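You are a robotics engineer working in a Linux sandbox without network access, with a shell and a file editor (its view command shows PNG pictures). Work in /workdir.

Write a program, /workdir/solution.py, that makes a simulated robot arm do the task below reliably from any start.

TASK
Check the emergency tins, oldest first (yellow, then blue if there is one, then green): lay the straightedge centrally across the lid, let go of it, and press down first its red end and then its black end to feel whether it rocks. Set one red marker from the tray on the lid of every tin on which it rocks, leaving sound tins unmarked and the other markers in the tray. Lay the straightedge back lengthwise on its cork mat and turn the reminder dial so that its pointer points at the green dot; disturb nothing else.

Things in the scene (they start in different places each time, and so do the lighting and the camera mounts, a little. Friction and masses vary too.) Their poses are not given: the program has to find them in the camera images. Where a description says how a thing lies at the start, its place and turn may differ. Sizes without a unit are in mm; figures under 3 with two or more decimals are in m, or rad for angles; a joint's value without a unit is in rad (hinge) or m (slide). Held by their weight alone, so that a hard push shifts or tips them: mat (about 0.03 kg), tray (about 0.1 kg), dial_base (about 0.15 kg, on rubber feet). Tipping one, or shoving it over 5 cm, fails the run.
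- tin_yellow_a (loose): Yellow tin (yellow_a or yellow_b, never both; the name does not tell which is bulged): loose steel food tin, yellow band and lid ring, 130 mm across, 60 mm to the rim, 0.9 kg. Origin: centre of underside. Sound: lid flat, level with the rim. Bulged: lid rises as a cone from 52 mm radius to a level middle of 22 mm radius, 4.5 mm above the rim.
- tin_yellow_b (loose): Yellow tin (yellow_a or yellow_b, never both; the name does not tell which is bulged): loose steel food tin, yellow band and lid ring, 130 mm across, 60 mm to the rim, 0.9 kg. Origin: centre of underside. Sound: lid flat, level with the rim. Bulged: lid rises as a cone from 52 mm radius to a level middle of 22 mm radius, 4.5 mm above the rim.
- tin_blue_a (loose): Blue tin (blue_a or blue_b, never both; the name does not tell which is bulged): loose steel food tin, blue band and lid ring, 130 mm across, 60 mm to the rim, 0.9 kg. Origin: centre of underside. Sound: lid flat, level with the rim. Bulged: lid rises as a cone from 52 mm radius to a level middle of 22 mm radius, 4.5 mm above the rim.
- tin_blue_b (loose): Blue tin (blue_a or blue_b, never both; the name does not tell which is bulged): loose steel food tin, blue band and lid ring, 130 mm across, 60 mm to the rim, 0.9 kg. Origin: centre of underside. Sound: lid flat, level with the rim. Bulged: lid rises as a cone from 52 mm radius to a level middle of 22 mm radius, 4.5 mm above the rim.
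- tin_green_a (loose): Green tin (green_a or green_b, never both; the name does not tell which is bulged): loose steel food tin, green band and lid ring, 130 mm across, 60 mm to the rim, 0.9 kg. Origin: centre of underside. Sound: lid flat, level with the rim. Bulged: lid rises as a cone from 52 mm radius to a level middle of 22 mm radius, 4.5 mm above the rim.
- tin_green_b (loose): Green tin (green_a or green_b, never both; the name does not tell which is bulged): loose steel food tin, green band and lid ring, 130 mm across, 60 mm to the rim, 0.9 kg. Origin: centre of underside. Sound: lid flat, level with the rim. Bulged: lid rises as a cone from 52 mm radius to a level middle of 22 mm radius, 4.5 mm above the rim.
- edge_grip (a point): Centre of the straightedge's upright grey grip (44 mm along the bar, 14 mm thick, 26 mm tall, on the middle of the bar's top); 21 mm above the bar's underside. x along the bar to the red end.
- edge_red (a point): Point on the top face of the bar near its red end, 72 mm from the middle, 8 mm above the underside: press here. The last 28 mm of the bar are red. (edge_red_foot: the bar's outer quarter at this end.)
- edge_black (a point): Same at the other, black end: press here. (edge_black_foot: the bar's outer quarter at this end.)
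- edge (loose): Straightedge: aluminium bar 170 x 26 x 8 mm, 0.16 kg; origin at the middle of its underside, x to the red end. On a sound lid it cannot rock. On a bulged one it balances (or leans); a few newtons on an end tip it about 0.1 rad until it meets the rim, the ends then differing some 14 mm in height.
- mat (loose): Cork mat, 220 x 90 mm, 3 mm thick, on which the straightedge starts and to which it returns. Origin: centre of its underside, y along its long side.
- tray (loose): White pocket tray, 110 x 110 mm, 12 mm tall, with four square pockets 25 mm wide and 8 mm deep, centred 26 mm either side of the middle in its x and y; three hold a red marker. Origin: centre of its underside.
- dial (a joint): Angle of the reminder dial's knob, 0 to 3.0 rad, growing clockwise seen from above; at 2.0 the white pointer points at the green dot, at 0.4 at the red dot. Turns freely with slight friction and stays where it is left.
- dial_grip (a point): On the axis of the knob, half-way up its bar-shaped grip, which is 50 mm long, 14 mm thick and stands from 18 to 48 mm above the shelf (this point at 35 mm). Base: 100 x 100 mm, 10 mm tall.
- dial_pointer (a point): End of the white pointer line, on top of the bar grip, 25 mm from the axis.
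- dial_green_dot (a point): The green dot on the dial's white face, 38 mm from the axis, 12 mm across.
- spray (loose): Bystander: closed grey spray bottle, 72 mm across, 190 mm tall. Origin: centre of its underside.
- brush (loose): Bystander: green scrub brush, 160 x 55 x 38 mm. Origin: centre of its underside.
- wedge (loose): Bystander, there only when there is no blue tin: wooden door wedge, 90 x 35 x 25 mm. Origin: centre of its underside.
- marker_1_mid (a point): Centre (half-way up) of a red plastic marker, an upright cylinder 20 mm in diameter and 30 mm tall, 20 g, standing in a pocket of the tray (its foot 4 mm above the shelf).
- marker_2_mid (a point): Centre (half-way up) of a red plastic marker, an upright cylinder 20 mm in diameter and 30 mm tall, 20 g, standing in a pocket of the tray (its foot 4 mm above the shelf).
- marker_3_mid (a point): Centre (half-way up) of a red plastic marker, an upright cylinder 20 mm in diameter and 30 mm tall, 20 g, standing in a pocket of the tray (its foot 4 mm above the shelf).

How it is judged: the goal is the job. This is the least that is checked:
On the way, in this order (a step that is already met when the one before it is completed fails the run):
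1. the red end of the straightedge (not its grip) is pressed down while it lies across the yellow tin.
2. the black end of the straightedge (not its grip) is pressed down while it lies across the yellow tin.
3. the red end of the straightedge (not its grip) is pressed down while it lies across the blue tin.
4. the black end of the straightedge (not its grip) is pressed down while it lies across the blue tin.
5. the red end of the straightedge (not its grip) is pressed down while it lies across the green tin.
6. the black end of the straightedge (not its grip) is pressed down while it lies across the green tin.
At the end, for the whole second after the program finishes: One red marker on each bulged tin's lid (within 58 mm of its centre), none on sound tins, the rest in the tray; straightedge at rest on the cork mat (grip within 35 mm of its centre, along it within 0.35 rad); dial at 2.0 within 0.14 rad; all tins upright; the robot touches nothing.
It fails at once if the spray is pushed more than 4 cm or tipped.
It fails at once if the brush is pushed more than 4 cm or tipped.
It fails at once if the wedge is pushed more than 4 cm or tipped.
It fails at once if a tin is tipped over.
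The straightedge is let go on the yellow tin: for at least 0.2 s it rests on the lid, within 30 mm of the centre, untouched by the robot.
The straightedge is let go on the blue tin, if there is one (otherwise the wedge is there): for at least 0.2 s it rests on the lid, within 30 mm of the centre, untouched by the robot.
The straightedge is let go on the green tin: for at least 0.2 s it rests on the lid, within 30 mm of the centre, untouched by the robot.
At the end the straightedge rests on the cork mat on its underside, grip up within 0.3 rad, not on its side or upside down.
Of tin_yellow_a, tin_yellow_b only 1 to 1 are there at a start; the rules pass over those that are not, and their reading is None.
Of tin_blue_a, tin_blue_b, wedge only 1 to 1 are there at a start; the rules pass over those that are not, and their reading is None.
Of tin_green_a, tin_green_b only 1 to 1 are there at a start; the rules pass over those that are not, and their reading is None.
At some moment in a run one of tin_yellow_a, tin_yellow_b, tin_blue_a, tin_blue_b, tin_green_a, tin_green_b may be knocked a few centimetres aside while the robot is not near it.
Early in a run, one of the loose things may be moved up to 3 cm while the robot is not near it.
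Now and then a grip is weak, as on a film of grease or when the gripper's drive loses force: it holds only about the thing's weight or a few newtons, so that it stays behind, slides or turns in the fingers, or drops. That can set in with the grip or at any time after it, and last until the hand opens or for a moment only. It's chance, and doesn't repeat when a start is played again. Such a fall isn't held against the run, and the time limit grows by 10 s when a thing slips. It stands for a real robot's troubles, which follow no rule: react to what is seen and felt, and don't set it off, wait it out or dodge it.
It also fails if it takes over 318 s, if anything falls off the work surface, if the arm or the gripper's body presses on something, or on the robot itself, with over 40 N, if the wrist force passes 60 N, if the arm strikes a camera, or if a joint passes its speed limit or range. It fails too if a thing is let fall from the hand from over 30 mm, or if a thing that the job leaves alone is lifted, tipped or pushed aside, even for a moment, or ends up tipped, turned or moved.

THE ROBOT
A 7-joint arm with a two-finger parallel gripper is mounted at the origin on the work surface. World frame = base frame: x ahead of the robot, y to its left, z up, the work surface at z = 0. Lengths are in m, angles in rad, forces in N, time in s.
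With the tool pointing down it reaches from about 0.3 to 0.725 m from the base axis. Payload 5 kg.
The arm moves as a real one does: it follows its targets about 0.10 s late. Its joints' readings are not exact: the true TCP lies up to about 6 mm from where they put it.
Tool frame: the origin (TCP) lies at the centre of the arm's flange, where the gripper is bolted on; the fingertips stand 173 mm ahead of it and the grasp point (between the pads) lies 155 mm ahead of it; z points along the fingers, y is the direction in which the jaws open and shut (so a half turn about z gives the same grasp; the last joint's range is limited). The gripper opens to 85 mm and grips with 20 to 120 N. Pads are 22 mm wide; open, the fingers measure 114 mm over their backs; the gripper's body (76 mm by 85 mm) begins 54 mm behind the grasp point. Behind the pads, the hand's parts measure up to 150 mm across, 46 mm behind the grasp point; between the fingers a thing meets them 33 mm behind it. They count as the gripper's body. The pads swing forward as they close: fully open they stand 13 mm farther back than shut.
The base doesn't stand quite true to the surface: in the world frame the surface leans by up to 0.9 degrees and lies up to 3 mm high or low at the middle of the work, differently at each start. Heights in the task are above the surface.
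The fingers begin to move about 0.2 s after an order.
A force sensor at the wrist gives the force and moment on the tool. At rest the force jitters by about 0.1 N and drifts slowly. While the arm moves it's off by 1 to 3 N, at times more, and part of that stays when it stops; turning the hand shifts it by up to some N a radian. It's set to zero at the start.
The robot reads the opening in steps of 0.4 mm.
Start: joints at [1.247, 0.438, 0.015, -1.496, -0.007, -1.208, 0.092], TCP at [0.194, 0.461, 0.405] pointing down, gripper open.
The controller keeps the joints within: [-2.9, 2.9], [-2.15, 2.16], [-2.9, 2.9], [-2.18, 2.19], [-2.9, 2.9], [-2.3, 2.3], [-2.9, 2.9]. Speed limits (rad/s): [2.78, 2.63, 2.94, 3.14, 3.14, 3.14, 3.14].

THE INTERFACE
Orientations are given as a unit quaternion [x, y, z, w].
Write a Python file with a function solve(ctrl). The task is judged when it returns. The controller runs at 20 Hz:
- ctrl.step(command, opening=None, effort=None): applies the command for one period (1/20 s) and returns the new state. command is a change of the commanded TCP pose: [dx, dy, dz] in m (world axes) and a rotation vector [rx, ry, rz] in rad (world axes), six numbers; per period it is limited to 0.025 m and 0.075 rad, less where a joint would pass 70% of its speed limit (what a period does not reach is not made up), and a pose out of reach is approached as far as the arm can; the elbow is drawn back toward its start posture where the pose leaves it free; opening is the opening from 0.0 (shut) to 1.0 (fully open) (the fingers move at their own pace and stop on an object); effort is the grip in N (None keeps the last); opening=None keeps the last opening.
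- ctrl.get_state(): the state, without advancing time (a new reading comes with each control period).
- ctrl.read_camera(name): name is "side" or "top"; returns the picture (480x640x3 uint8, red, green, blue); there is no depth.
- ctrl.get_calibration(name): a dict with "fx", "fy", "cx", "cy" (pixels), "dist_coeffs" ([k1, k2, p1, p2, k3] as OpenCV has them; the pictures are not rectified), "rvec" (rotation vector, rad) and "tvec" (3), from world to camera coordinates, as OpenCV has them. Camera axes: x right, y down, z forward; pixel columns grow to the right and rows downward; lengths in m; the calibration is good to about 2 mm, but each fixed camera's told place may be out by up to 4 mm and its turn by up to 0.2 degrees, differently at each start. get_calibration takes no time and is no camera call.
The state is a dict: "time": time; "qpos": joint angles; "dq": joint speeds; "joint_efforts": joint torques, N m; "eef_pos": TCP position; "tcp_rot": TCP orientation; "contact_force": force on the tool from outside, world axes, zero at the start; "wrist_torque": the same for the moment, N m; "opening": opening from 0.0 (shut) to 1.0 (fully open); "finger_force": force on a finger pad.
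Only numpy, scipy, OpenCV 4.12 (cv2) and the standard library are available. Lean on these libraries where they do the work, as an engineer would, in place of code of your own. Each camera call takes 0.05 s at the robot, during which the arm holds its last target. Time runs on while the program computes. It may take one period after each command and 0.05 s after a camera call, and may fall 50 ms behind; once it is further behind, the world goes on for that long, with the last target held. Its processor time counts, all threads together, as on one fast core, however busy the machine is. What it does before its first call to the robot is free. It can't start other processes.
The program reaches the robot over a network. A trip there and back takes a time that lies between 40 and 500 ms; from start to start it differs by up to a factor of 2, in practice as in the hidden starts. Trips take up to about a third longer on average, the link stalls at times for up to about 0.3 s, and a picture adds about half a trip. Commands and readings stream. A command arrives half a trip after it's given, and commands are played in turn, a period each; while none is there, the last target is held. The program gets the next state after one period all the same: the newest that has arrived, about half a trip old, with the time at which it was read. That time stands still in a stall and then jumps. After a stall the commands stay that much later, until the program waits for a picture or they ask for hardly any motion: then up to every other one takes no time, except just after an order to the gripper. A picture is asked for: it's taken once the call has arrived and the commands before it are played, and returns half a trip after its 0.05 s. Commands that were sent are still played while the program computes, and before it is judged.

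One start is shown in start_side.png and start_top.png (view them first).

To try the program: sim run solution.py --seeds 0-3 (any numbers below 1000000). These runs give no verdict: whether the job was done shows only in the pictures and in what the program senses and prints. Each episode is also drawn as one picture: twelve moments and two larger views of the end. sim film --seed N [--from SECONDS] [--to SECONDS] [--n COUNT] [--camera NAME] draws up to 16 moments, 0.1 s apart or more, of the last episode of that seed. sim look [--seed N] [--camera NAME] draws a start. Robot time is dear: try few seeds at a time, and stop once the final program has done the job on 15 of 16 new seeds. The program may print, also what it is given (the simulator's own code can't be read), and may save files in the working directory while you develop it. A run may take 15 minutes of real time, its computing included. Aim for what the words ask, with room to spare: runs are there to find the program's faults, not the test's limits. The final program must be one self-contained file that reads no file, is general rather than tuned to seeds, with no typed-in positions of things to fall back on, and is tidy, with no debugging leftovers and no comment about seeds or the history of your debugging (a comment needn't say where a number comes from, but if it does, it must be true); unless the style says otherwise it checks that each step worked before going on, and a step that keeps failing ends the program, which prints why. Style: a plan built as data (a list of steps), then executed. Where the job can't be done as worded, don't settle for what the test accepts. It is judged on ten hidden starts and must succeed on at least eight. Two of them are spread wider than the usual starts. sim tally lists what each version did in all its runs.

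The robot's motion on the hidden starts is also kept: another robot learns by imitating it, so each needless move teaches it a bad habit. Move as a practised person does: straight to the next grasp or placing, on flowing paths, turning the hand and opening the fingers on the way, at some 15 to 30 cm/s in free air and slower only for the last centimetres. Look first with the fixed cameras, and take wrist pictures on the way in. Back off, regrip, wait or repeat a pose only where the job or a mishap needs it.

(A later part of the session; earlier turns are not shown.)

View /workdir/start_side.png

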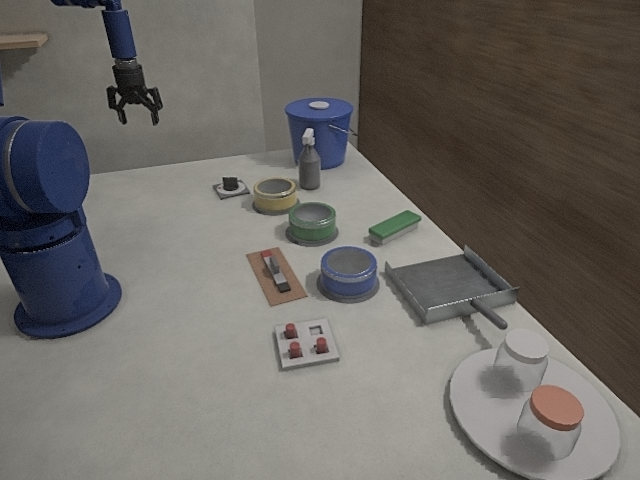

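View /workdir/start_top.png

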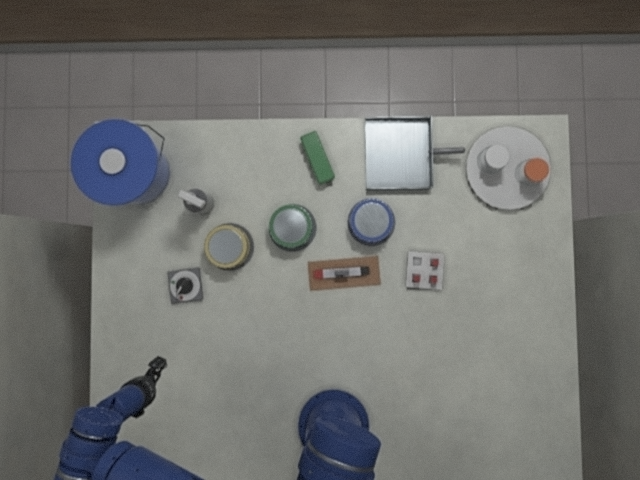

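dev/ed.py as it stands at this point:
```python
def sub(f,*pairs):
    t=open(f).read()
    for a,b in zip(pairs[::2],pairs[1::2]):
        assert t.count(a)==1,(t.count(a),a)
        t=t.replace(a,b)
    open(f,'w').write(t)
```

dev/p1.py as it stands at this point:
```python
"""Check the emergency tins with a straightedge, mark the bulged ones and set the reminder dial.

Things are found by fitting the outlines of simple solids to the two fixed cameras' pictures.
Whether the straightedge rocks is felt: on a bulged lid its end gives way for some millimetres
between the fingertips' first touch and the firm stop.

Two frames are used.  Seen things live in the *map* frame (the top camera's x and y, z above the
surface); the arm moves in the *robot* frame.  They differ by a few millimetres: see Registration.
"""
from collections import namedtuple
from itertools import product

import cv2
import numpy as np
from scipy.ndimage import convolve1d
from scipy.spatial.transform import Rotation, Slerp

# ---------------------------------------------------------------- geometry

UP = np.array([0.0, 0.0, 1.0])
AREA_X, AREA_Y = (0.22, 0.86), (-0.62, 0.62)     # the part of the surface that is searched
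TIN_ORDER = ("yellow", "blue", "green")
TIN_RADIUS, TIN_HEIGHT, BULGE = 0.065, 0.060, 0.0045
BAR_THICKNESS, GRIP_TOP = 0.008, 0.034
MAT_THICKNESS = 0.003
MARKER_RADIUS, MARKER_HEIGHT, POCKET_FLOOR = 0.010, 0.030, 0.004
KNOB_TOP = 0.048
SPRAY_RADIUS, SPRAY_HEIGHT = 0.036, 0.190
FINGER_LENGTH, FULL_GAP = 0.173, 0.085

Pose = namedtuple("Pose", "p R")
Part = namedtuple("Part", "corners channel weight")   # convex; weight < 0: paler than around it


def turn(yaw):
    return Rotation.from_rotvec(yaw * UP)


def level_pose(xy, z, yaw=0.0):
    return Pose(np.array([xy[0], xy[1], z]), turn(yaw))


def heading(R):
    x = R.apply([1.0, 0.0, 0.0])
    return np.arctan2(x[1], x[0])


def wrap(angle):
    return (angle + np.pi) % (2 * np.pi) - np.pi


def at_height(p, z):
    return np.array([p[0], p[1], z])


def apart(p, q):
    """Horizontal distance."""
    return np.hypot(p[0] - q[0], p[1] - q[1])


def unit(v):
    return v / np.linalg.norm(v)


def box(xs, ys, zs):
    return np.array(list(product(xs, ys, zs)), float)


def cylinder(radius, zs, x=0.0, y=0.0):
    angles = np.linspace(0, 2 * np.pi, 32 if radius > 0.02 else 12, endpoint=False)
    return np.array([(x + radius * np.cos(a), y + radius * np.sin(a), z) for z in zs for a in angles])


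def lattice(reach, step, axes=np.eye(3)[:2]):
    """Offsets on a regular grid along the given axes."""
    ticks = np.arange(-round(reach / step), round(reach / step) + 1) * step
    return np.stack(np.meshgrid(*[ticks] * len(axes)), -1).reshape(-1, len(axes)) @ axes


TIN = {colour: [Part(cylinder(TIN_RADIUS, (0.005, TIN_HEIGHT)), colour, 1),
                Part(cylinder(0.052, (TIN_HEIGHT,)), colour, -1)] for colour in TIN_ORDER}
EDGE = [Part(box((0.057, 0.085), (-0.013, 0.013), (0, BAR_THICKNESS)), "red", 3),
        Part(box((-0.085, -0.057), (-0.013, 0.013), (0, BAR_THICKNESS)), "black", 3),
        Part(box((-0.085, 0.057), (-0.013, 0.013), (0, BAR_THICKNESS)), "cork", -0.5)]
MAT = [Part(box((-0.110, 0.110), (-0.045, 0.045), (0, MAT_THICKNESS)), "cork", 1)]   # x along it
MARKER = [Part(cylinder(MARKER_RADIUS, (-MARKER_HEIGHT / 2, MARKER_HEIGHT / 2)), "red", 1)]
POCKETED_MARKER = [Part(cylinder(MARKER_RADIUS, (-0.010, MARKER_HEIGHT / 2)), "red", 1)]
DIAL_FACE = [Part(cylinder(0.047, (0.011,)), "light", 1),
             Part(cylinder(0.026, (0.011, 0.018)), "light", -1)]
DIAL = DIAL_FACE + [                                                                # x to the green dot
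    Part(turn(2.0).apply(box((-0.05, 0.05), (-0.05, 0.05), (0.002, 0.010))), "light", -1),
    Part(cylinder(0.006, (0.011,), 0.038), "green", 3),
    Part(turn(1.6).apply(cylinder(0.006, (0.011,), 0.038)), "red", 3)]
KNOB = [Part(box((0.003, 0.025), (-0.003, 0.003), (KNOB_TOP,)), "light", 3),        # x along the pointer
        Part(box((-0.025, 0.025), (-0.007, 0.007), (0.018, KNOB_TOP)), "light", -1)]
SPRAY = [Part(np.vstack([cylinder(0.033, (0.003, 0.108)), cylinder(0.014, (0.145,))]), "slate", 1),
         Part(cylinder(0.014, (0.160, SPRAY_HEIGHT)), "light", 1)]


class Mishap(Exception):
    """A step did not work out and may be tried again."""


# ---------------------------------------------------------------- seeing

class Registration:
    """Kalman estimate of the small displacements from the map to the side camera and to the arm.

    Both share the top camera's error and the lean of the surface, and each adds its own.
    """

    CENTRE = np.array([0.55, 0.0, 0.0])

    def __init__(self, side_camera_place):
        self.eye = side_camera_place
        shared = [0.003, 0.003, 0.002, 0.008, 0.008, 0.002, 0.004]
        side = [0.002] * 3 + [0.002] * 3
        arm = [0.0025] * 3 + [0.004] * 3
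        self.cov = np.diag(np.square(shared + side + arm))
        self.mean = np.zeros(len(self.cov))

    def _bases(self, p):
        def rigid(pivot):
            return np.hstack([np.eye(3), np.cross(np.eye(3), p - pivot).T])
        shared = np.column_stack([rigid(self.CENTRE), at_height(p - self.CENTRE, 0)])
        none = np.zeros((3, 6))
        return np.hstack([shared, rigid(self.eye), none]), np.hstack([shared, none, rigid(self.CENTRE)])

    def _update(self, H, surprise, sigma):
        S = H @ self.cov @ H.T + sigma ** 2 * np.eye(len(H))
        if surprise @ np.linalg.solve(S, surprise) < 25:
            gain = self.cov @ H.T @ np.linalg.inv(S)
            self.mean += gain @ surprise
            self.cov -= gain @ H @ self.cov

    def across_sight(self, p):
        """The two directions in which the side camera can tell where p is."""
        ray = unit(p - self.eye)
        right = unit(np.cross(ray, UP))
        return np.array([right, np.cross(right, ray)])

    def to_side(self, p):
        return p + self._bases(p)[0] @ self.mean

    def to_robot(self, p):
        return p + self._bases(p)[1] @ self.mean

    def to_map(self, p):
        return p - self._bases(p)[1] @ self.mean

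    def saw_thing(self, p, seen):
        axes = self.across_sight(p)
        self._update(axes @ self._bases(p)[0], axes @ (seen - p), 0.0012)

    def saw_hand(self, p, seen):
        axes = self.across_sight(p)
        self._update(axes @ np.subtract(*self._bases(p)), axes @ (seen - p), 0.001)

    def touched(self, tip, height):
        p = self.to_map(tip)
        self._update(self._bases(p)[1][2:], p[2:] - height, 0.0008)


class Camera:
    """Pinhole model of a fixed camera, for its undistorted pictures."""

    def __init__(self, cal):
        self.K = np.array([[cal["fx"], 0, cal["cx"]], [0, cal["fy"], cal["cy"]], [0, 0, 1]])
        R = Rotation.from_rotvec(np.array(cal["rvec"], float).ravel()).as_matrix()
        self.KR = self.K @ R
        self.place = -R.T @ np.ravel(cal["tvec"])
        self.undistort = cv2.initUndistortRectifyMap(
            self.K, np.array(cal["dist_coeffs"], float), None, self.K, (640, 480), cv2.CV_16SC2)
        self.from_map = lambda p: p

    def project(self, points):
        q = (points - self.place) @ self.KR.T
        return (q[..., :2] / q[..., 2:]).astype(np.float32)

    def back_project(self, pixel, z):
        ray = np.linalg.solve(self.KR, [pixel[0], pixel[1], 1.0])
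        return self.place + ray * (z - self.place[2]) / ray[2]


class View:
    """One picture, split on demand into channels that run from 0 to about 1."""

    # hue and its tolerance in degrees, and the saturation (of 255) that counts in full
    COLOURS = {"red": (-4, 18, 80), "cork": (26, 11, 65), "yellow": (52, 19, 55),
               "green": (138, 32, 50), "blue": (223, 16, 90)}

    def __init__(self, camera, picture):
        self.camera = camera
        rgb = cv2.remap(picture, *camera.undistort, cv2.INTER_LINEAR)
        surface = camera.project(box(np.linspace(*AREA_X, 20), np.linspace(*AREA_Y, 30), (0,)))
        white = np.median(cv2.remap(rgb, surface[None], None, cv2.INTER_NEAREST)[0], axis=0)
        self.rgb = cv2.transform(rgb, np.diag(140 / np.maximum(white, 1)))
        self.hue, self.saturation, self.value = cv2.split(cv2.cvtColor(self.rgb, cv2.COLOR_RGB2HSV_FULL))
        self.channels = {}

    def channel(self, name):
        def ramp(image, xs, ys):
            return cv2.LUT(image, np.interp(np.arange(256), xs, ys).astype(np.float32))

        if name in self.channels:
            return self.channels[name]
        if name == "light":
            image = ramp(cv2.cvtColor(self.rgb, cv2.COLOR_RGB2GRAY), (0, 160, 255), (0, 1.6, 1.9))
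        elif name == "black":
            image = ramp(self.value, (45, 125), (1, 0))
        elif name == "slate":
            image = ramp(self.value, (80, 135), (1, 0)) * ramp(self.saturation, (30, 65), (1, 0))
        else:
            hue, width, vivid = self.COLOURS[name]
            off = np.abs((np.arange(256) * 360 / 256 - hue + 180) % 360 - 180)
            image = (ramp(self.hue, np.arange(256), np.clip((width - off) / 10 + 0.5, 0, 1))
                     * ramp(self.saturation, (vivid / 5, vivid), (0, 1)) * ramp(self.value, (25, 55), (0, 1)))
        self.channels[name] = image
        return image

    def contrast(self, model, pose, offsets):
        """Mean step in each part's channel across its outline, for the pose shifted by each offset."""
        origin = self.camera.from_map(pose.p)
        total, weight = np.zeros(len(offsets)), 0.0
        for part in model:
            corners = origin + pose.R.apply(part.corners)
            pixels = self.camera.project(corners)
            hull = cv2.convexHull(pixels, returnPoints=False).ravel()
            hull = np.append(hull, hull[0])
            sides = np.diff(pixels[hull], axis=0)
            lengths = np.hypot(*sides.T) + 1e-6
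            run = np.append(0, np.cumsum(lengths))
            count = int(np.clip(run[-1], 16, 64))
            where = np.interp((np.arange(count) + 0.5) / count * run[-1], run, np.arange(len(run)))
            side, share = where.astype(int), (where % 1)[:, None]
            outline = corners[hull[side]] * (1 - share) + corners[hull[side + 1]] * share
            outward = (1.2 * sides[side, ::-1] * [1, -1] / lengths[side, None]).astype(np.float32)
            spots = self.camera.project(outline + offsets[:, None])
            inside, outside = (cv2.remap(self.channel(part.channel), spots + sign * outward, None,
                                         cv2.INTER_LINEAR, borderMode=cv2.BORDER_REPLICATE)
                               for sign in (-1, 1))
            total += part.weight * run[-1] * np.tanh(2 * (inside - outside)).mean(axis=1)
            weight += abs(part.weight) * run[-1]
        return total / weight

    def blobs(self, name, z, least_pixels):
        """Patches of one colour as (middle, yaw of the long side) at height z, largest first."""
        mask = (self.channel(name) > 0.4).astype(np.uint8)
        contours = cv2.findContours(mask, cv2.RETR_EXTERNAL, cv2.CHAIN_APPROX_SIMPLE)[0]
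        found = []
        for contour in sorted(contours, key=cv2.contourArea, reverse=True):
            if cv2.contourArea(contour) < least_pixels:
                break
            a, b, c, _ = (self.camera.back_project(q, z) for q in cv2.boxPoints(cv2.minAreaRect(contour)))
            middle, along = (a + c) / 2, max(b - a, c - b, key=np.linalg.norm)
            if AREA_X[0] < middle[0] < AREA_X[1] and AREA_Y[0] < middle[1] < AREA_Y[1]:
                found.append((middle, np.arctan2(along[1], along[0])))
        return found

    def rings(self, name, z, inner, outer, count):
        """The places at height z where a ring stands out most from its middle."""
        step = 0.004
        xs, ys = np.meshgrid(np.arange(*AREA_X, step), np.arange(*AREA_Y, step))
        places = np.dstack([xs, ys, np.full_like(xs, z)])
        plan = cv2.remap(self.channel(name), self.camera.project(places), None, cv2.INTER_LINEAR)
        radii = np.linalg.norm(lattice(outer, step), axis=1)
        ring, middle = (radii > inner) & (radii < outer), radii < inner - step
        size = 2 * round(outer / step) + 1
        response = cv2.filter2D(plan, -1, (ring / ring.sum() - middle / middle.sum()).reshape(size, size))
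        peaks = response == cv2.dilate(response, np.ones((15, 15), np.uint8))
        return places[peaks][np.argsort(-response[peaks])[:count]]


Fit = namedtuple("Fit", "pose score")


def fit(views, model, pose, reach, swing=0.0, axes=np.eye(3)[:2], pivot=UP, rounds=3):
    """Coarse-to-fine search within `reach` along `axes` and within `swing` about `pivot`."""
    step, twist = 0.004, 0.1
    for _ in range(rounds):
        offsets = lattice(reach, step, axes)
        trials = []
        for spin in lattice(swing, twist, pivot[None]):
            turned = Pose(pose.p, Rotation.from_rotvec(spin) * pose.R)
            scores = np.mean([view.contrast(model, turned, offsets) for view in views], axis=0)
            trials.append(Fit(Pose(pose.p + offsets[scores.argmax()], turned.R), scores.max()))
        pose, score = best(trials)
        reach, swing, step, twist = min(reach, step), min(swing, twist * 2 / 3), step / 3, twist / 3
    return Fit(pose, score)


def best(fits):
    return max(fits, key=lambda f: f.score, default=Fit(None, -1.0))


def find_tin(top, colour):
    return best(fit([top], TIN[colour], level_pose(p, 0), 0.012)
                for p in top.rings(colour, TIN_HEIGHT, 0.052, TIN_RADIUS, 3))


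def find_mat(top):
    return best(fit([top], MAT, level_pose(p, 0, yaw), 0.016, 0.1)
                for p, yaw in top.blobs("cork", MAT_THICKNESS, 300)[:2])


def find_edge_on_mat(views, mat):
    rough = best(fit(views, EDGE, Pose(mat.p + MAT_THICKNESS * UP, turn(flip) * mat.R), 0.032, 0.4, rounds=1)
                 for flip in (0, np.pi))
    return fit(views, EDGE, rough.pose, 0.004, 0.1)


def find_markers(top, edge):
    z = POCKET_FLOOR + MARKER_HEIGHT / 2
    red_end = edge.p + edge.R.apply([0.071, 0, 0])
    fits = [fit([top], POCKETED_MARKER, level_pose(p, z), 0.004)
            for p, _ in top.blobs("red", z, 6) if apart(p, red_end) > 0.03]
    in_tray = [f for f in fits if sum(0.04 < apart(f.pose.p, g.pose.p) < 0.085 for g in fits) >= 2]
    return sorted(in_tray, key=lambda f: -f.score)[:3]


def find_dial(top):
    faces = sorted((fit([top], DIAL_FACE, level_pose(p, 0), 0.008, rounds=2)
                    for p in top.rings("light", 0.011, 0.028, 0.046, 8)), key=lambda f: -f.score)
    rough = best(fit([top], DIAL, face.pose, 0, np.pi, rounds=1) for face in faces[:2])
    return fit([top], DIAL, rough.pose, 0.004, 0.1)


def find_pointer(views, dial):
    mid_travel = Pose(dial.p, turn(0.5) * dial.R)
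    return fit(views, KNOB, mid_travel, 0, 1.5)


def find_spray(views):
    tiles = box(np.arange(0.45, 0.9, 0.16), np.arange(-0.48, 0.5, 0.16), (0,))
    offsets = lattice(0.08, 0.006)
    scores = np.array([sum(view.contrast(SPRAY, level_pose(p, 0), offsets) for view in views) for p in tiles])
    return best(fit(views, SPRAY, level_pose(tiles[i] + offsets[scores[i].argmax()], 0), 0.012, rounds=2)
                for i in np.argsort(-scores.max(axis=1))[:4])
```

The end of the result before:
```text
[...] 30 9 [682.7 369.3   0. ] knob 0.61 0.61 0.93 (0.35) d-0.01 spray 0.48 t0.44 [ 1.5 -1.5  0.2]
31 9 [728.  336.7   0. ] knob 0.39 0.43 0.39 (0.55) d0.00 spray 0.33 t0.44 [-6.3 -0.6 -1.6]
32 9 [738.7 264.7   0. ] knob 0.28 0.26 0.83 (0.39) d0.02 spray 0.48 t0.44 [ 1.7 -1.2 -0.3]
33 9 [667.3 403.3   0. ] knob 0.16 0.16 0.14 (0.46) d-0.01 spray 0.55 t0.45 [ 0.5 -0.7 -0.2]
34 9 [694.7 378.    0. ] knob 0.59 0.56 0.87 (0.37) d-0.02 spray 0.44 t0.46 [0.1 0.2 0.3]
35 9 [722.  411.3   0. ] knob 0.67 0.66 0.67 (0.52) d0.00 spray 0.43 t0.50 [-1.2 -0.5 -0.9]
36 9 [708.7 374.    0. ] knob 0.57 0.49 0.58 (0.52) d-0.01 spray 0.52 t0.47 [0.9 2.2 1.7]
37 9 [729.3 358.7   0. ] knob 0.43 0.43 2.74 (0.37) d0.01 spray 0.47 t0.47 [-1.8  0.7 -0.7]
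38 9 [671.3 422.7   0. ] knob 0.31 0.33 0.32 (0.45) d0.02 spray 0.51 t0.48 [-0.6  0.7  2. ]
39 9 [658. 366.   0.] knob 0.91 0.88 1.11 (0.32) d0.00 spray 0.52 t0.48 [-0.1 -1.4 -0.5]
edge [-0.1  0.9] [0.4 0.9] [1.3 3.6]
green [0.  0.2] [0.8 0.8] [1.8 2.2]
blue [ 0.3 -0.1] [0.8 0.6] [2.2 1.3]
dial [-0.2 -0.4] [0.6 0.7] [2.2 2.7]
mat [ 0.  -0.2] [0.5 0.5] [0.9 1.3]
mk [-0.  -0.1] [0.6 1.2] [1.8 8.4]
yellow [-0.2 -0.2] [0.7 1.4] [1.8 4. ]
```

```bash
cd /workdir/dev; cat > p2.py <<'E'


# ---------------------------------------------------------------- moving

PERIOD = 0.05
TRAVEL, APPROACH, SETTLE, CREEP = 0.28, 0.14, 0.05, 0.008    # m/s
TURN_RATE = 1.2                                              # rad/s
MAX_LEAD = 0.002          # how far the target may run ahead of the hand while feeling for contact
TOUCH_FORCE, PRESS_FORCE, BUMP_FORCE, GRIP_FORCE = 3.0, 7.0, 12.0, 45.0
WRIST_RANGE, REACH = 2.5, (0.30, 0.72)
FLIP = Rotation.from_rotvec([np.pi, 0, 0])

Leg = namedtuple("Leg", "p speed R gap", defaults=(None, None))    # the gap is ordered as the leg begins
Obstacle = namedtuple("Obstacle", "p radius top")


class Arm:
    """Moves the hand frame: origin between the fingertips, z up along the hand, y across the jaws."""

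    def __init__(self, ctrl):
        self.ctrl = ctrl
        self.state = ctrl.get_state()
        self.target = self.pose
        self.fresh = True
        self.held_width = None
        self.pad_touches = []      # heights at which the pads felt something

    @property
    def pose(self):
        R = Rotation.from_quat(self.state["tcp_rot"]) * FLIP
        return Pose(self.state["eef_pos"] - R.apply(FINGER_LENGTH * UP), R)

    @property
    def gap(self):
        return self.state["opening"] * FULL_GAP

    @property
    def upward_force(self):
        return self.state["contact_force"][2]

    def step(self, pose=None, gap=None):
        old, new = self.target, pose or self.target
        shift = new.p - old.p + FINGER_LENGTH * (new.R.apply(UP) - old.R.apply(UP))
        state = self.ctrl.step(np.append(shift, (new.R * old.R.inv()).as_rotvec()),
                               opening=None if gap is None else gap / FULL_GAP,
                               effort=None if gap is None else GRIP_FORCE)
        self.fresh = state["time"] > self.state["time"]
        self.state, self.target = state, new
        if state["finger_force"] > 0.03:
            self.pad_touches.append(self.pose.p[2])
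        if self.held_width and self.gap < self.held_width - 0.007:
            self.held_width = None
            raise Mishap("it slipped out of the fingers")

    def step_to_height(self, z):
        self.step(Pose(at_height(self.target.p, z), self.target.R))

    def wait(self, until, seconds):
        for _ in range(round(seconds / PERIOD)):
            if until():
                return True
            self.step()
        return until()

    def settle(self):
        self.wait(lambda: np.linalg.norm(self.pose.p - self.target.p) < 0.0015, 0.8)

    def follow(self, legs):
        """Runs through the legs in one motion, with the corners and changes of speed rounded off."""
        times, points, turns, orders = [0.0], [self.target.p], [self.target.R], []
        for leg in legs:
            R = turns[-1] if leg.R is None else leg.R
            if leg.gap is not None:
                orders.append((times[-1], leg.gap))
            times.append(times[-1] + max(np.linalg.norm(leg.p - points[-1]) / leg.speed,
                                         (R * turns[-1].inv()).magnitude() / TURN_RATE, 1e-3))
            points.append(leg.p)
            turns.append(R)
        window = np.hanning(9)[1:-1]
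        clock = np.clip(np.arange(-2, times[-1] / PERIOD + 4) * PERIOD, 0, times[-1])
        quats = Slerp(times, Rotation.concatenate(turns))(clock).as_quat()
        quats[1:] *= np.cumprod(np.sign(np.sum(quats[1:] * quats[:-1], axis=1)))[:, None]
        path = np.column_stack([np.interp(clock, times, axis) for axis in np.transpose(points)] + [quats])
        path = convolve1d(path, window / window.sum(), axis=0, mode="nearest")
        least_force = np.inf
        for time, row in zip(clock, path):
            gap = orders.pop(0)[1] if orders and time >= orders[0][0] else None
            self.step(Pose(row[:3], Rotation.from_quat(row[3:])), gap)
            force = np.linalg.norm(self.state["contact_force"])
            least_force = min(least_force, force)
            if force > least_force + BUMP_FORCE and np.linalg.norm(self.pose.p - points[0]) > 0.003:
                self.recoil()
                raise Mishap("the hand bumped into something")

    def recoil(self):
        """Takes the target straight back to just above where the hand is."""
        start, goal = self.target, self.pose.p + 0.005 * UP
        for p in np.linspace(start.p, goal, int(np.linalg.norm(goal - start.p) / 0.015) + 2)[1:]:
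            self.step(Pose(p, start.R))

    def feel_down(self, lowest):
        """Creeps down to a firm contact; returns the force that the wrist read before it."""
        free = [np.clip(self.upward_force, -3, 3)]
        for _ in range(round(10 / PERIOD)):
            if self.upward_force - np.median(free[-20:]) > TOUCH_FORCE and self.pose.p[2] < self.target.p[2] + 0.004:
                return np.median(free[-20:])
            if self.pose.p[2] < lowest or self.upward_force > BUMP_FORCE:
                break
            z = self.target.p[2]
            if self.fresh:
                free.append(self.upward_force)
                z = np.clip(self.pose.p[2] - MAX_LEAD, z - CREEP * PERIOD, z)
            self.step_to_height(z)
        self.recoil()
        raise Mishap("no contact where it was expected")

    def set_down(self, lowest):
        self.feel_down(lowest)
        self.step_to_height(self.pose.p[2] + 0.0002)

    def press(self, lowest):
        """Presses with the fingertips; returns where they stopped and how far the thing gave way."""
        free = self.feel_down(lowest)
        stop = self.pose.p
        give = np.ptp(self.pad_touches[:-1] or [0])
        self.step_to_height(stop[2] - 0.0002)
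        pressed = 0
        for _ in range(round(2.5 / PERIOD)):
            force = self.upward_force - free
            pressed += self.fresh and force > 0.6 * PRESS_FORCE
            if pressed >= 5:
                return stop, give
            self.step_to_height(self.target.p[2] + self.fresh * np.clip(1.5e-5 * (force - PRESS_FORCE), -1e-4, 4e-5))
        raise Mishap("the press met no firm stop")

    def await_grip(self, width):
        """Waits for the closing fingers, and checks that they have stopped on a thing this wide."""
        self.wait(lambda: self.state["finger_force"] > GRIP_FORCE / 2 or self.gap < width - 0.007, 1.2)
        if abs(self.gap - width) > 0.004 and not self.wait(lambda: abs(self.gap - width) <= 0.004, 0.3):
            raise Mishap(f"the fingers closed to {self.gap * 1000:.0f} mm, not {width * 1000:.0f} mm")
        self.held_width = width

    def release(self):
        self.held_width = None
        self.step(gap=OPEN_GAP)
        if not self.wait(lambda: self.gap > OPEN_GAP - 0.006, 2.0):
            raise Mishap("the fingers did not open")


def route(start, goal, obstacles, radius, hang):
    """Corner points of the most direct way from start to goal for a hand with its load.

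    They are `radius` wide and reach `hang` below the fingertips.  The way leads round tall
    obstacles and arches over the others.
    """
    track = [start, goal]
    for tall in (o for o in obstacles if o.top > 0.15):
        line = np.linspace(start, goal, 30)
        nearest = min(line, key=lambda p: apart(p, tall.p))
        berth = min(tall.radius + 0.10, apart(start, tall.p), apart(goal, tall.p))
        if apart(nearest, tall.p) < berth - 0.003:
            track.insert(1, at_height(tall.p, nearest[2]) + (berth + 0.01) * unit(at_height(nearest - tall.p, 0)))
    stretches = [np.linspace(a, b, 30) for a, b in zip(track, track[1:])]
    corners = []
    for line in stretches:
        for o in obstacles:
            if o.top <= 0.15:
                over = apart(line.T, o.p) < o.radius + radius + 0.015
                line[over, 2] = np.maximum(line[over, 2], o.top + hang + 0.022)
        i = 0
        corners.append(line[0])
        while i < len(line) - 1:
            slopes = (line[i + 1:, 2] - line[i, 2]) / np.arange(1, len(line) - i)
            i += 1 + np.flatnonzero(slopes > slopes.max() - 1e-9)[-1]
            corners.append(line[i])
    return corners


def clearance(points, obstacles):
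    """Least horizontal gap between the points and the obstacles that reach up to them."""
    return min(np.min(apart(points.T, o.p) - o.radius, where=points[:, 2] < o.top + 0.004, initial=1.0)
               for o in obstacles)


# ---------------------------------------------------------------- the scene

class Scene:
    """What the cameras know: where each thing lies, in the map frame."""

    def __init__(self, ctrl):
        self.ctrl = ctrl
        self.cameras = {name: Camera(ctrl.get_calibration(name)) for name in ("top", "side")}
        self.frames = Registration(self.cameras["side"].place)
        self.cameras["side"].from_map = self.frames.to_side
        self.models = dict(TIN, mat=MAT, edge=EDGE, dial=DIAL, spray=SPRAY)
        self.poses = {}
        self.stock = []        # the markers in the tray, relative to it
        self.marked = set()
        self.pictures = {}

    @property
    def tins(self):
        return [colour for colour in TIN_ORDER if colour in self.poses]

    def look(self):
        """Forgets the last pictures; new ones are taken as they are needed."""
        self.pictures = {}

    def view(self, name):
        if name not in self.pictures:
            self.pictures[name] = View(self.cameras[name], self.ctrl.read_camera(name))
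        return self.pictures[name]

    def views(self):
        return [self.view("side"), self.view("top")]

    def survey(self):
        """Finds everything while the arm is out of the way, and lines up the two cameras."""
        self.look()
        side, top = self.views()

        def accept(name, found, least):
            if found.score < least:
                raise Mishap(f"the {name} is not to be seen")
            self.poses[name] = found.pose

        for colour in TIN_ORDER:
            tin = find_tin(top, colour)
            if colour != "blue" or tin.score > 0.4:
                accept(colour, tin, 0.3)
        accept("mat", find_mat(top), 0.3)
        accept("edge", find_edge_on_mat([top], self.poses["mat"]), 0.3)
        accept("dial", find_dial(top), 0.25)
        markers = np.array([f.pose.p for f in find_markers(top, self.poses["edge"])])
        if len(markers) < 3:
            raise Mishap("the markers are not to be seen")
        self.poses["tray"] = level_pose(cv2.minEnclosingCircle(markers[:, :2].astype(np.float32))[0], 0)
        self.restock(list(markers - self.poses["tray"].p))
        for name, pose in self.poses.items():
            seen = fit([side], self.models[name], pose, 0.016, axes=self.frames.across_sight(pose.p))
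            if seen.score > 0.4:
                self.frames.saw_thing(pose.p, seen.pose.p)
        accept("spray", find_spray([side, top]), 0.1)

    def restock(self, stock):
        self.stock = stock
        self.models["tray"] = [part._replace(corners=part.corners + p) for p in stock for part in POCKETED_MARKER]

    def track(self, name):
        """Follows a thing that may have been moved; returns how far it went."""
        model, old = self.models[name], self.poses[name]
        seen = fit([self.view("side")], model, old, 0.04, rounds=2)
        if seen.score > 0.3 and apart(seen.pose.p, old.p) < 0.005:
            return 0.0
        swing = 0 if name in TIN_ORDER + ("spray",) else 0.3
        seen = fit(self.views(), model, old, 0.044 if swing else 0.08, swing)
        if seen.score < max(0.2, fit(self.views(), model, old, 0, rounds=1).score + 0.06):
            return 0.0
        self.poses[name] = seen.pose
        print(f"{name}: moved by {apart(seen.pose.p, old.p) * 1000:.0f} mm")
        return apart(seen.pose.p, old.p)

    def sight_hand(self, hand):
        """Refines the registration from where the side camera sees the open hand."""
        p = self.frames.to_map(hand.p)
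        seen = fit([self.view("side")], OPEN_HAND, Pose(p, hand.R), 0.016, axes=self.frames.across_sight(p))
        if seen.score > 0.25:
            self.frames.saw_hand(p, seen.pose.p)

    def place(self, name, z):
        """The robot's coordinates of the point above a thing's origin that is z over the surface."""
        return self.frames.to_robot(at_height(self.poses[name].p, z))

    def obstacles(self, without=()):
        sizes = {colour: (TIN_RADIUS, TIN_HEIGHT + BULGE) for colour in self.tins}
        sizes.update(spray=(SPRAY_RADIUS, SPRAY_HEIGHT), dial=(0.03, KNOB_TOP), tray=(0.05, 0.034))
        sizes = [(name, *size) for name, size in sizes.items() if name not in without]
        sizes += [(colour, 0.02, TIN_HEIGHT + BULGE + MARKER_HEIGHT) for colour in self.marked]
        return [Obstacle(self.place(name, 0), radius, self.place(name, top)[2]) for name, radius, top in sizes]

    def marker_on(self, colour):
        """Whether a marker is seen on a tin's lid."""
        lid = level_pose(self.poses[colour].p, TIN_HEIGHT + BULGE + MARKER_HEIGHT / 2)
        sightings = (fit([self.view(name)], MARKER, lid, 0.044, rounds=2) for name in ("side", "top"))
        return any(f.score > 0.35 and apart(f.pose.p, lid.p) < 0.05 for f in sightings)


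# ---------------------------------------------------------------- the job

EDGE_HOLD = 0.016        # fingertips above the straightedge's underside
MARKER_HOLD = 0.014      # fingertips above a marker's foot
KNOB_HOLD = 0.027        # fingertips above the surface
PRESS_POINT = {"red": 0.072, "black": -0.072}
ROCKING_GIVE = 0.0025    # both ends together
ATTEMPTS = 5


class Job:
    """The steps of the plan.  Each starts from wherever the hand is, so that it can be tried again."""

    def __init__(self, ctrl):
        self.scene = Scene(ctrl)
        self.frames = self.scene.frames
        self.arm = Arm(ctrl)
        self.edge = None         # the straightedge's pose for the robot, while the hand knows it by touch
        self.edge_turn = None    # its orientation in the hand
        self.presses = {}        # (colour, end) -> (where the fingertips stopped, how far the end gave way)

    # -- choosing and making moves

    def choose_yaw(self, yaws, points, obstacles, sweep=0.0):
        """The yaw that takes the least turning and keeps `points(yaw)` clear and within reach."""
        now = self.arm.target

        def cost(yaw):
            swept = np.vstack([points(yaw + share * sweep) for share in ((0, 0.5, 1) if sweep else (0,))])
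            middle, change = swept.mean(axis=0), wrap(yaw - heading(now.R))
            azimuth = np.arctan2(now.p[1], now.p[0])
            wrist = wrap(heading(now.R) - azimuth) + change - (np.arctan2(middle[1], middle[0]) - azimuth)
            return (abs(change) + 100 * max(0, 0.015 - clearance(swept, obstacles))
                    + 30 * max(0, abs(wrist) - WRIST_RANGE, abs(wrist + sweep) - WRIST_RANGE)
                    + 50 * max(0, np.hypot(*swept[:, :2].T).max() - REACH[1] - 0.06))

        return min(yaws, key=cost)

    def any_yaw(self):
        return heading(self.arm.target.R) + np.arange(-1.6, 1.61, 0.1)

    def way_to(self, goal, R, drop, gap=None, radius=0.04, hang=0.0, lift=0.03):
        """Legs that lift off, cross over while turning the hand, and come down on goal from `drop` above."""
        start = self.arm.target
        if apart(start.p, goal) < 0.01:
            lift = 0.0
        corners = route(start.p + lift * UP, goal + drop * UP, self.scene.obstacles(), radius, hang)
        run = np.cumsum(np.linalg.norm(np.diff(corners, axis=0), axis=1) + 1e-6)
        turns = Slerp([0, run[-1]], Rotation.concatenate([start.R, R]))(run)
        return ([Leg(corners[0], 0.2, gap=gap)] + [Leg(p, TRAVEL, r) for p, r in zip(corners[1:], turns)]
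                + [Leg(goal + min(drop, 0.008) * UP, APPROACH), Leg(goal, SETTLE)])

    def grip(self, width, *next_things):
        """Closes the fingers and meanwhile looks whether the tins or the next things have moved."""
        self.arm.step(gap=0.0)
        self.scene.look()
        for name in dict.fromkeys(self.scene.tins + ["spray", *next_things]):
            self.scene.track(name)
        self.arm.step()
        self.arm.await_grip(width)

    def look_at_hand(self):
        self.scene.look()
        self.scene.view("side")
        self.arm.step()
        self.scene.sight_hand(self.arm.pose)

    # -- the straightedge

    def take_edge(self, destination):
        if self.edge is None:
            self.reach_for_edge()
        else:
            hand, hold = self.arm.target, self.edge.p + EDGE_HOLD * UP
            clear = at_height(hand.p, hold[2] + 0.003)
            self.arm.follow([Leg(clear, 0.08, gap=OPEN_GAP), Leg(clear + (hold - clear) / 3, 0.09),
                             Leg(hold, APPROACH)])
        self.edge_turn = turn(0 if abs(heading(self.arm.target.R.inv() * self.edge.R)) < np.pi / 2 else np.pi)
        self.edge = None
        self.grip(GRIP_WIDTH, destination)

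    def reach_for_edge(self):
        """Comes down on the straightedge by sight, with a last look from just above it."""
        for _ in range(3):
            seen = self.scene.poses["edge"]
            hold = self.frames.to_robot(seen.p + EDGE_HOLD * UP)
            R = turn(self.choose_yaw(heading(seen.R) + np.array([0, np.pi]),
                                     lambda yaw: hold + turn(yaw).apply(HAND_POINTS), self.scene.obstacles()))
            self.arm.follow(self.way_to(hold + 0.04 * UP, R, 0.015, OPEN_GAP, lift=0.0)[:-2]
                            + [Leg(hold + 0.04 * UP, APPROACH)])
            self.arm.settle()
            self.look_at_hand()
            if self.scene.track("edge") == 0:
                break
        hold = self.frames.to_robot(seen.p + EDGE_HOLD * UP)
        self.arm.follow([Leg(hold + 0.028 * UP, 0.08), Leg(hold + 0.008 * UP, 0.1), Leg(hold, SETTLE)])
        self.edge = Pose(self.frames.to_robot(seen.p), seen.R)

    def carry_edge(self, name):
        """Carries the held straightedge to a tin or the mat until it touches down."""
        obstacles = self.scene.obstacles(without=[name])
        if name == "mat":
            hold = self.scene.place(name, MAT_THICKNESS + EDGE_HOLD)
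            yaws, points = heading(self.scene.poses[name].R) + np.array([0, np.pi]), HAND_POINTS
        else:
            hold = self.scene.place(name, TIN_HEIGHT + BULGE + EDGE_HOLD)
            yaws = self.any_yaw()
            points = np.vstack([HAND_POINTS, box((-0.085, 0.085), (-0.013, 0, 0.013), (-0.024,))]
                               + [HAND_POINTS + [x, 0, -0.012] for x in PRESS_POINT.values()])
        R = turn(self.choose_yaw(yaws, lambda yaw: hold + turn(yaw).apply(points), obstacles))
        self.arm.follow(self.way_to(hold + 0.005 * UP, R, 0.02, radius=0.086, hang=EDGE_HOLD, lift=0.02))
        self.arm.set_down(hold[2] - 0.02)

    def lay_edge(self, name):
        if not self.arm.held_width:
            self.take_edge(name)
        self.carry_edge(name)
        self.scene.look()
        if self.scene.track(name) > 0.008:
            raise Mishap("its place was moved meanwhile")
        self.arm.release()
        hand = self.arm.pose
        self.edge = Pose(hand.p - EDGE_HOLD * UP, self.arm.target.R * self.edge_turn)
        self.scene.poses["edge"] = Pose(self.frames.to_map(self.edge.p), self.edge.R)
        self.look_at_hand()
        if name == "mat":
            self.frames.touched(hand.p, MAT_THICKNESS + EDGE_HOLD)
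        self.scene.track("edge")

    def press_end(self, colour, end):
        along = self.edge.R.apply([1.0, 0, 0])
        spot = self.edge.p + PRESS_POINT[end] * along + BAR_THICKNESS * UP
        hand = self.arm.target.p
        if self.arm.gap > GRIP_WIDTH:
            beside_grip = at_height((hand + spot) / 2, spot[2] + 0.014)
            legs = [Leg(beside_grip, APPROACH), Leg(spot + 0.014 * UP, 0.1, gap=0.0), Leg(spot + 0.006 * UP, 0.03)]
        else:
            over_grip = self.edge.p[2] + GRIP_TOP + 0.012
            legs = [Leg(at_height(hand, spot[2] + 0.012), 0.1),
                    Leg(at_height(hand + 0.15 * (spot - hand), over_grip), 0.2),
                    Leg(at_height(hand + 0.85 * (spot - hand), over_grip), 0.24),
                    Leg(spot + 0.014 * UP, APPROACH), Leg(spot + 0.005 * UP, SETTLE)]
        self.arm.follow(legs)
        self.arm.pad_touches.clear()
        stop, give = self.arm.press(spot[2] - 0.025)
        print(f"{colour} tin, {end} end: gave way {give * 1000:.1f} mm")
        self.presses[colour, end] = stop, give
        self.frames.touched(stop, TIN_HEIGHT + BAR_THICKNESS)
        self.edge = Pose(at_height(self.edge.p, stop[2] + min(give, BULGE) - BAR_THICKNESS), self.edge.R)
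        if end == "black":
            rim = np.mean([self.presses[colour, e][0][2] for e in PRESS_POINT]) - BAR_THICKNESS
            self.edge.p[2] = rim + BULGE * self.rocks(colour)

    def rocks(self, colour):
        return sum(self.presses[colour, end][1] for end in PRESS_POINT) > ROCKING_GIVE

    # -- the markers

    def take_marker(self, colour):
        scene = self.scene
        scene.track("tray")
        tray = scene.poses["tray"]
        spots = [self.frames.to_robot(at_height(tray.p + tray.R.apply(p), POCKET_FLOOR + MARKER_HOLD))
                 for p in scene.stock]
        index = np.argmin([apart(p, self.arm.target.p) + apart(p, scene.poses[colour].p) for p in spots])
        hold = spots.pop(index)
        obstacles = scene.obstacles(without=["tray"]) + [Obstacle(p, MARKER_RADIUS, p[2] + 0.016) for p in spots]
        R = turn(self.choose_yaw(self.any_yaw(), lambda yaw: hold + turn(yaw).apply(HAND_POINTS), obstacles))
        self.arm.follow(self.way_to(hold, R, 0.04, OPEN_GAP, lift=0.035))
        self.arm.settle();self.look_at_hand() #DEV
        self.grip(2 * MARKER_RADIUS)
        scene.restock(scene.stock[:index] + scene.stock[index + 1:])

    def mark(self, colour):
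        if not self.rocks(colour):
            return
        if not self.arm.held_width:
            self.take_marker(colour)
        hold = self.scene.place(colour, TIN_HEIGHT + BULGE + MARKER_HOLD)
        R = turn(self.choose_yaw(self.any_yaw(), lambda yaw: hold + turn(yaw).apply(HAND_POINTS),
                                 self.scene.obstacles(without=[colour])))
        self.arm.follow(self.way_to(hold + 0.005 * UP, R, 0.02, hang=MARKER_HOLD, lift=0.045))
        self.arm.set_down(hold[2] - 0.015)
        self.scene.look()
        if self.scene.track(colour) > 0.012:
            raise Mishap("the tin was moved meanwhile")
        self.arm.release()
        self.look_at_hand()
        self.scene.marked.add(colour)

    # -- the dial

    def set_dial(self):
        scene = self.scene
        scene.track("dial")
        dial = scene.poses["dial"]
        sweep = wrap(heading(dial.R) - self.pointer)
        hold = scene.place("dial", KNOB_HOLD)
        yaw = self.choose_yaw(self.pointer + np.array([0, np.pi]), lambda a: hold + turn(a).apply(HAND_POINTS),
                              scene.obstacles(without=["dial"]), sweep)
        self.arm.follow(self.way_to(hold, turn(yaw), 0.045, OPEN_GAP, lift=0.035))
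        self.arm.settle();self.look_at_hand() #DEV
        self.grip(GRIP_WIDTH)
        self.arm.follow([Leg(hold, SETTLE, turn(yaw + sweep))])
        self.arm.release()
        self.look_at_hand() #DEV
        self.arm.follow([Leg(hold + 0.12 * UP, 0.2)])
        scene.look()
        dial = fit(scene.views(), DIAL, dial, 0.012, 0.2)
        k = find_pointer(scene.views(), dial.pose)
        print("dial", dial.score, k.score, wrap(heading(k.pose.R)-heading(dial.pose.R)), wrap(2*(yaw+sweep-heading(dial.pose.R)))/2, (dial.pose.p-scene.poses["dial"].p)*1e3)
        print([(c, scene.marker_on(c), self.rocks(c)) for c in scene.tins])

    def survey(self):
        self.scene.survey()
        self.pointer = heading(find_pointer(self.scene.views(), self.scene.poses["dial"]).pose.R)


def make_plan(tins):
    plan = []
    for colour in tins:
        plan += [(Job.lay_edge, colour), (Job.press_end, colour, "red"), (Job.press_end, colour, "black")]
    plan += [(Job.lay_edge, "mat")]
    plan += [(Job.mark, colour) for colour in tins]
    return plan + [(Job.set_dial,)]


def execute(job, plan):
    """Runs the steps in turn; returns False as soon as one keeps failing."""
    for action, *arguments in plan:
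        title = " ".join([action.__name__, *arguments])
        for _ in range(ATTEMPTS):
            try:
                action(job, *arguments)
                break
            except Mishap as mishap:
                print(f"{title}: {mishap}")
        else:
            print(f"Giving up: '{title}' failed {ATTEMPTS} times.")
            return False
    return True


def solve(ctrl):
    cv2.setNumThreads(1)
    job = Job(ctrl)
    if execute(job, [(Job.survey,)]) and execute(job, make_plan(job.scene.tins)):
        print("Done. Marked:", ", ".join(sorted(job.scene.marked)) or "none")
E
python3 - <<'E'
from ed import sub
sub('p1.py','SPRAY_RADIUS, SPRAY_HEIGHT = 0.036, 0.190','SPRAY_RADIUS, SPRAY_HEIGHT = 0.057, 0.190          # the radius takes in its nozzle',
'FINGER_LENGTH, FULL_GAP = 0.173, 0.085','GRIP_WIDTH = 0.014                                 # of the straightedge and of the knob\nFINGER_LENGTH, FULL_GAP, OPEN_GAP = 0.173, 0.085, 0.038',
'''

class Mishap''','''

def link(side, half_width, a, b):
    """A link of a finger, 10 mm thick, between two (y, z) points of the hand frame."""
    return np.vstack([box((-half_width, half_width), side * (y + np.array([-0.005, 0.005])), (z,)) for y, z in (a, b)])


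OPEN_HAND = [Part(link(side, *shape), "black", 1) for side in (-1, 1) for shape in (
    (0.010, (0.026, 0.002), (0.027, 0.040)), (0.012, (0.045, 0.043), (0.061, 0.090)))]
HAND_POINTS = np.vstack([box((-0.011, 0.011), (-0.032, -0.019, 0.019, 0.032), (0,)),
                         box((-0.014, 0.014), (-0.052, 0.052), (0.038,)),
                         box((-0.014, 0.014), (-0.067, 0.067), (0.080,)), cylinder(0.043, (0.072,))])


class Mishap''')
E
cat p1.py p2.py > ../solution.py
cat > wrap.py <<'E'

# ======== dev wrapper
import pickle, builtins, traceback
_solve=solve
class Rec:
    def __init__(s,c):
        s.c=c;s.key='%08d'%(int(abs(c.get_calibration('top')['tvec'][0])*1e9)%10**8);s.f=open(f'/workdir/data/r_{s.key}.pkl','wb');s.w('cal',{n:c.get_calibration(n) for n in('top','side')});s.t=0
    def w(s,*a): pickle.dump(a,s.f);s.f.flush()
    def get_calibration(s,n): return s.c.get_calibration(n)
    def get_state(s): return s.c.get_state()
    def step(s,c,opening=None,effort=None):
        st=s.c.step(c,opening=opening,effort=effort);s.t=st['time'];s.w('step',c,opening,st);return st
    def read_camera(s,n):
        im=s.c.read_camera(n);s.w('pic',n,im,s.t);return im
def solve(ctrl):
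    global print
    r=Rec(ctrl);builtins.print('KEY',r.key);np.set_printoptions(precision=1,suppress=True)
    def print(*a):
        builtins.print('%.1f'%r.t,*a);r.w('msg',r.t,' '.join(map(str,a)))
    sh=Scene.sight_hand
    def sight(s,h):
        r.w('sight',h.p,h.R.as_quat(),s.frames.mean.copy());sh(s,h)
    Scene.sight_hand=sight
    up=Registration._update
    def upd(s,H,e,sg):
        up(s,H,e,sg);r.w('upd',r.t,e,sg,s.mean.copy())
    Registration._update=upd
    tr=Scene.track
    def track(s,n,*a,**k):
        o=s.poses[n];s.view('side');r.w('track',n,o.p,o.R.as_quat(),s.frames.mean.copy());return tr(s,n,*a,**k)
    Scene.track=track
    if 'inject' in globals(): inject(r)
    try: _solve(r)
    except Exception: print(traceback.format_exc())
    for _ in range(20): r.step(np.zeros(6))
    r.read_camera('top');r.read_camera('side')
E
cat > run.py <<'E'
import sys,subprocess,re,os
seeds=sys.argv[1];extra=open('/workdir/dev/'+sys.argv[2]).read() if len(sys.argv)>2 else ''
open('/workdir/dev/w.py','w').write(open('/workdir/solution.py').read()+open('/workdir/dev/wrap.py').read()+extra)
t=subprocess.run(['sim','run','dev/w.py','--seeds',seeds],cwd='/workdir',capture_output=True,text=True);t=t.stdout+t.stderr
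for b in re.split(r'(?m)^(?=seed \d+:)',t):
    m=re.match(r'seed (\d+):.*?KEY (\d+)',b,re.S)
    if m: os.replace(f'/workdir/data/r_{m[2]}.pkl',f'/workdir/data/r{m[1]}.pkl')
t=re.sub(r'\n  peaks \(.*?\):','',t);t=re.sub(r'  printed:\n    KEY \d+\n','',t)
t=re.sub(r'\n\s+[\d.]+ \w+ tin, black end: gave way',' /',t)
print(t)
E
cat >> util.py <<'E'
def rec(s):
    f=open(f'/workdir/data/r{s}.pkl','rb');L=[]
    try:
        while 1:L.append(pickle.load(f))
    except Exception: return L
E
time python3 run.py 0-2
```

```text
seed 0: ran (70.27 s, 0.47 s of it while the program computed) {'wrist_N': 31.17, 'joint_speed': 0.34}
    11.2 yellow tin, red end: gave way 4.5 mm / 4.3 mm
    20.7 edge: moved by 16 mm
    24.0 blue tin, red end: gave way 0.0 mm / 0.0 mm
    33.4 edge: moved by 19 mm
    37.1 green tin, red end: gave way 3.7 mm / 0.0 mm
    46.4 edge: moved by 32 mm
    64.0 yellow: moved by 83 mm
    67.4 dial 0.26835127207565496 0.22236215161390457 -0.17777777777777803 -0.21111111111111125 [-2.7 -8.   0. ]
    67.4 [('yellow', True, np.True_), ('blue', False, np.False_), ('green', True, np.True_)]
    67.4 Done. Marked: green, yellow
seed 1: ran (70.43 s, 0.44 s of it while the program computed) {'wrist_N': 53.37, 'joint_speed': 0.42}
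    10.5 yellow tin, red end: gave way 0.0 mm / 0.0 mm
    15.4 lay_edge blue: the fingers closed to 0 mm, not 14 mm
    16.6 edge: moved by 34 mm
    20.0 lay_edge blue: it slipped out of the fingers
    26.7 edge: moved by 6 mm
    29.8 blue tin, red end: gave way 0.0 mm / 0.0 mm
    37.9 edge: moved by 5 mm
    41.2 green tin, red end: gave way 3.4 mm / 5.5 mm
    46.0 blue: moved by 66 mm
    49.8 edge: moved by 16 mm
    54.0 mark green: it slipped out of the fingers
    67.6 dial 0.46539943871334605 0.1943386071131249 0.3888888888888893 0.2555555555555562 [ 5.3 -5.3  0. ]
    67.6 [('yellow', False, np.False_), ('blue', False, np.False_), ('green', True, np.True_)]
    67.6 Done. Marked: green
seed 2: ran (71.67 s, 0.38 s of it while the program computed) {'wrist_N': 23.61, 'joint_speed': 0.36}
    11.4 yellow tin, red end: gave way 0.0 mm / 0.0 mm
    20.0 edge: moved by 11 mm
    23.3 blue tin, red end: gave way 3.7 mm / 5.0 mm
    32.1 edge: moved by 22 mm
    35.7 green tin, red end: gave way 4.1 mm / 4.3 mm
    45.3 edge: moved by 31 mm
    56.5 green: moved by 42 mm
    68.7 dial 0.3574660896130262 0.4420224232772504 -0.28888888888888875 -0.2777777777777777 [ 2.2 -4.   0. ]
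    68.7 [('yellow', False, np.False_), ('blue', True, np.True_), ('green', True, np.True_)]
    68.7 Done. Marked: blue, green
seed 0 drawn, picture: /workdir/pics/film_47_0.png
seed 1 drawn, picture: /workdir/pics/film_47_1.png
seed 2 drawn, picture: /workdir/pics/film_47_2.png
3 run


real	1m18.172s
user	0m0.049s
sys	0m0.020s
```

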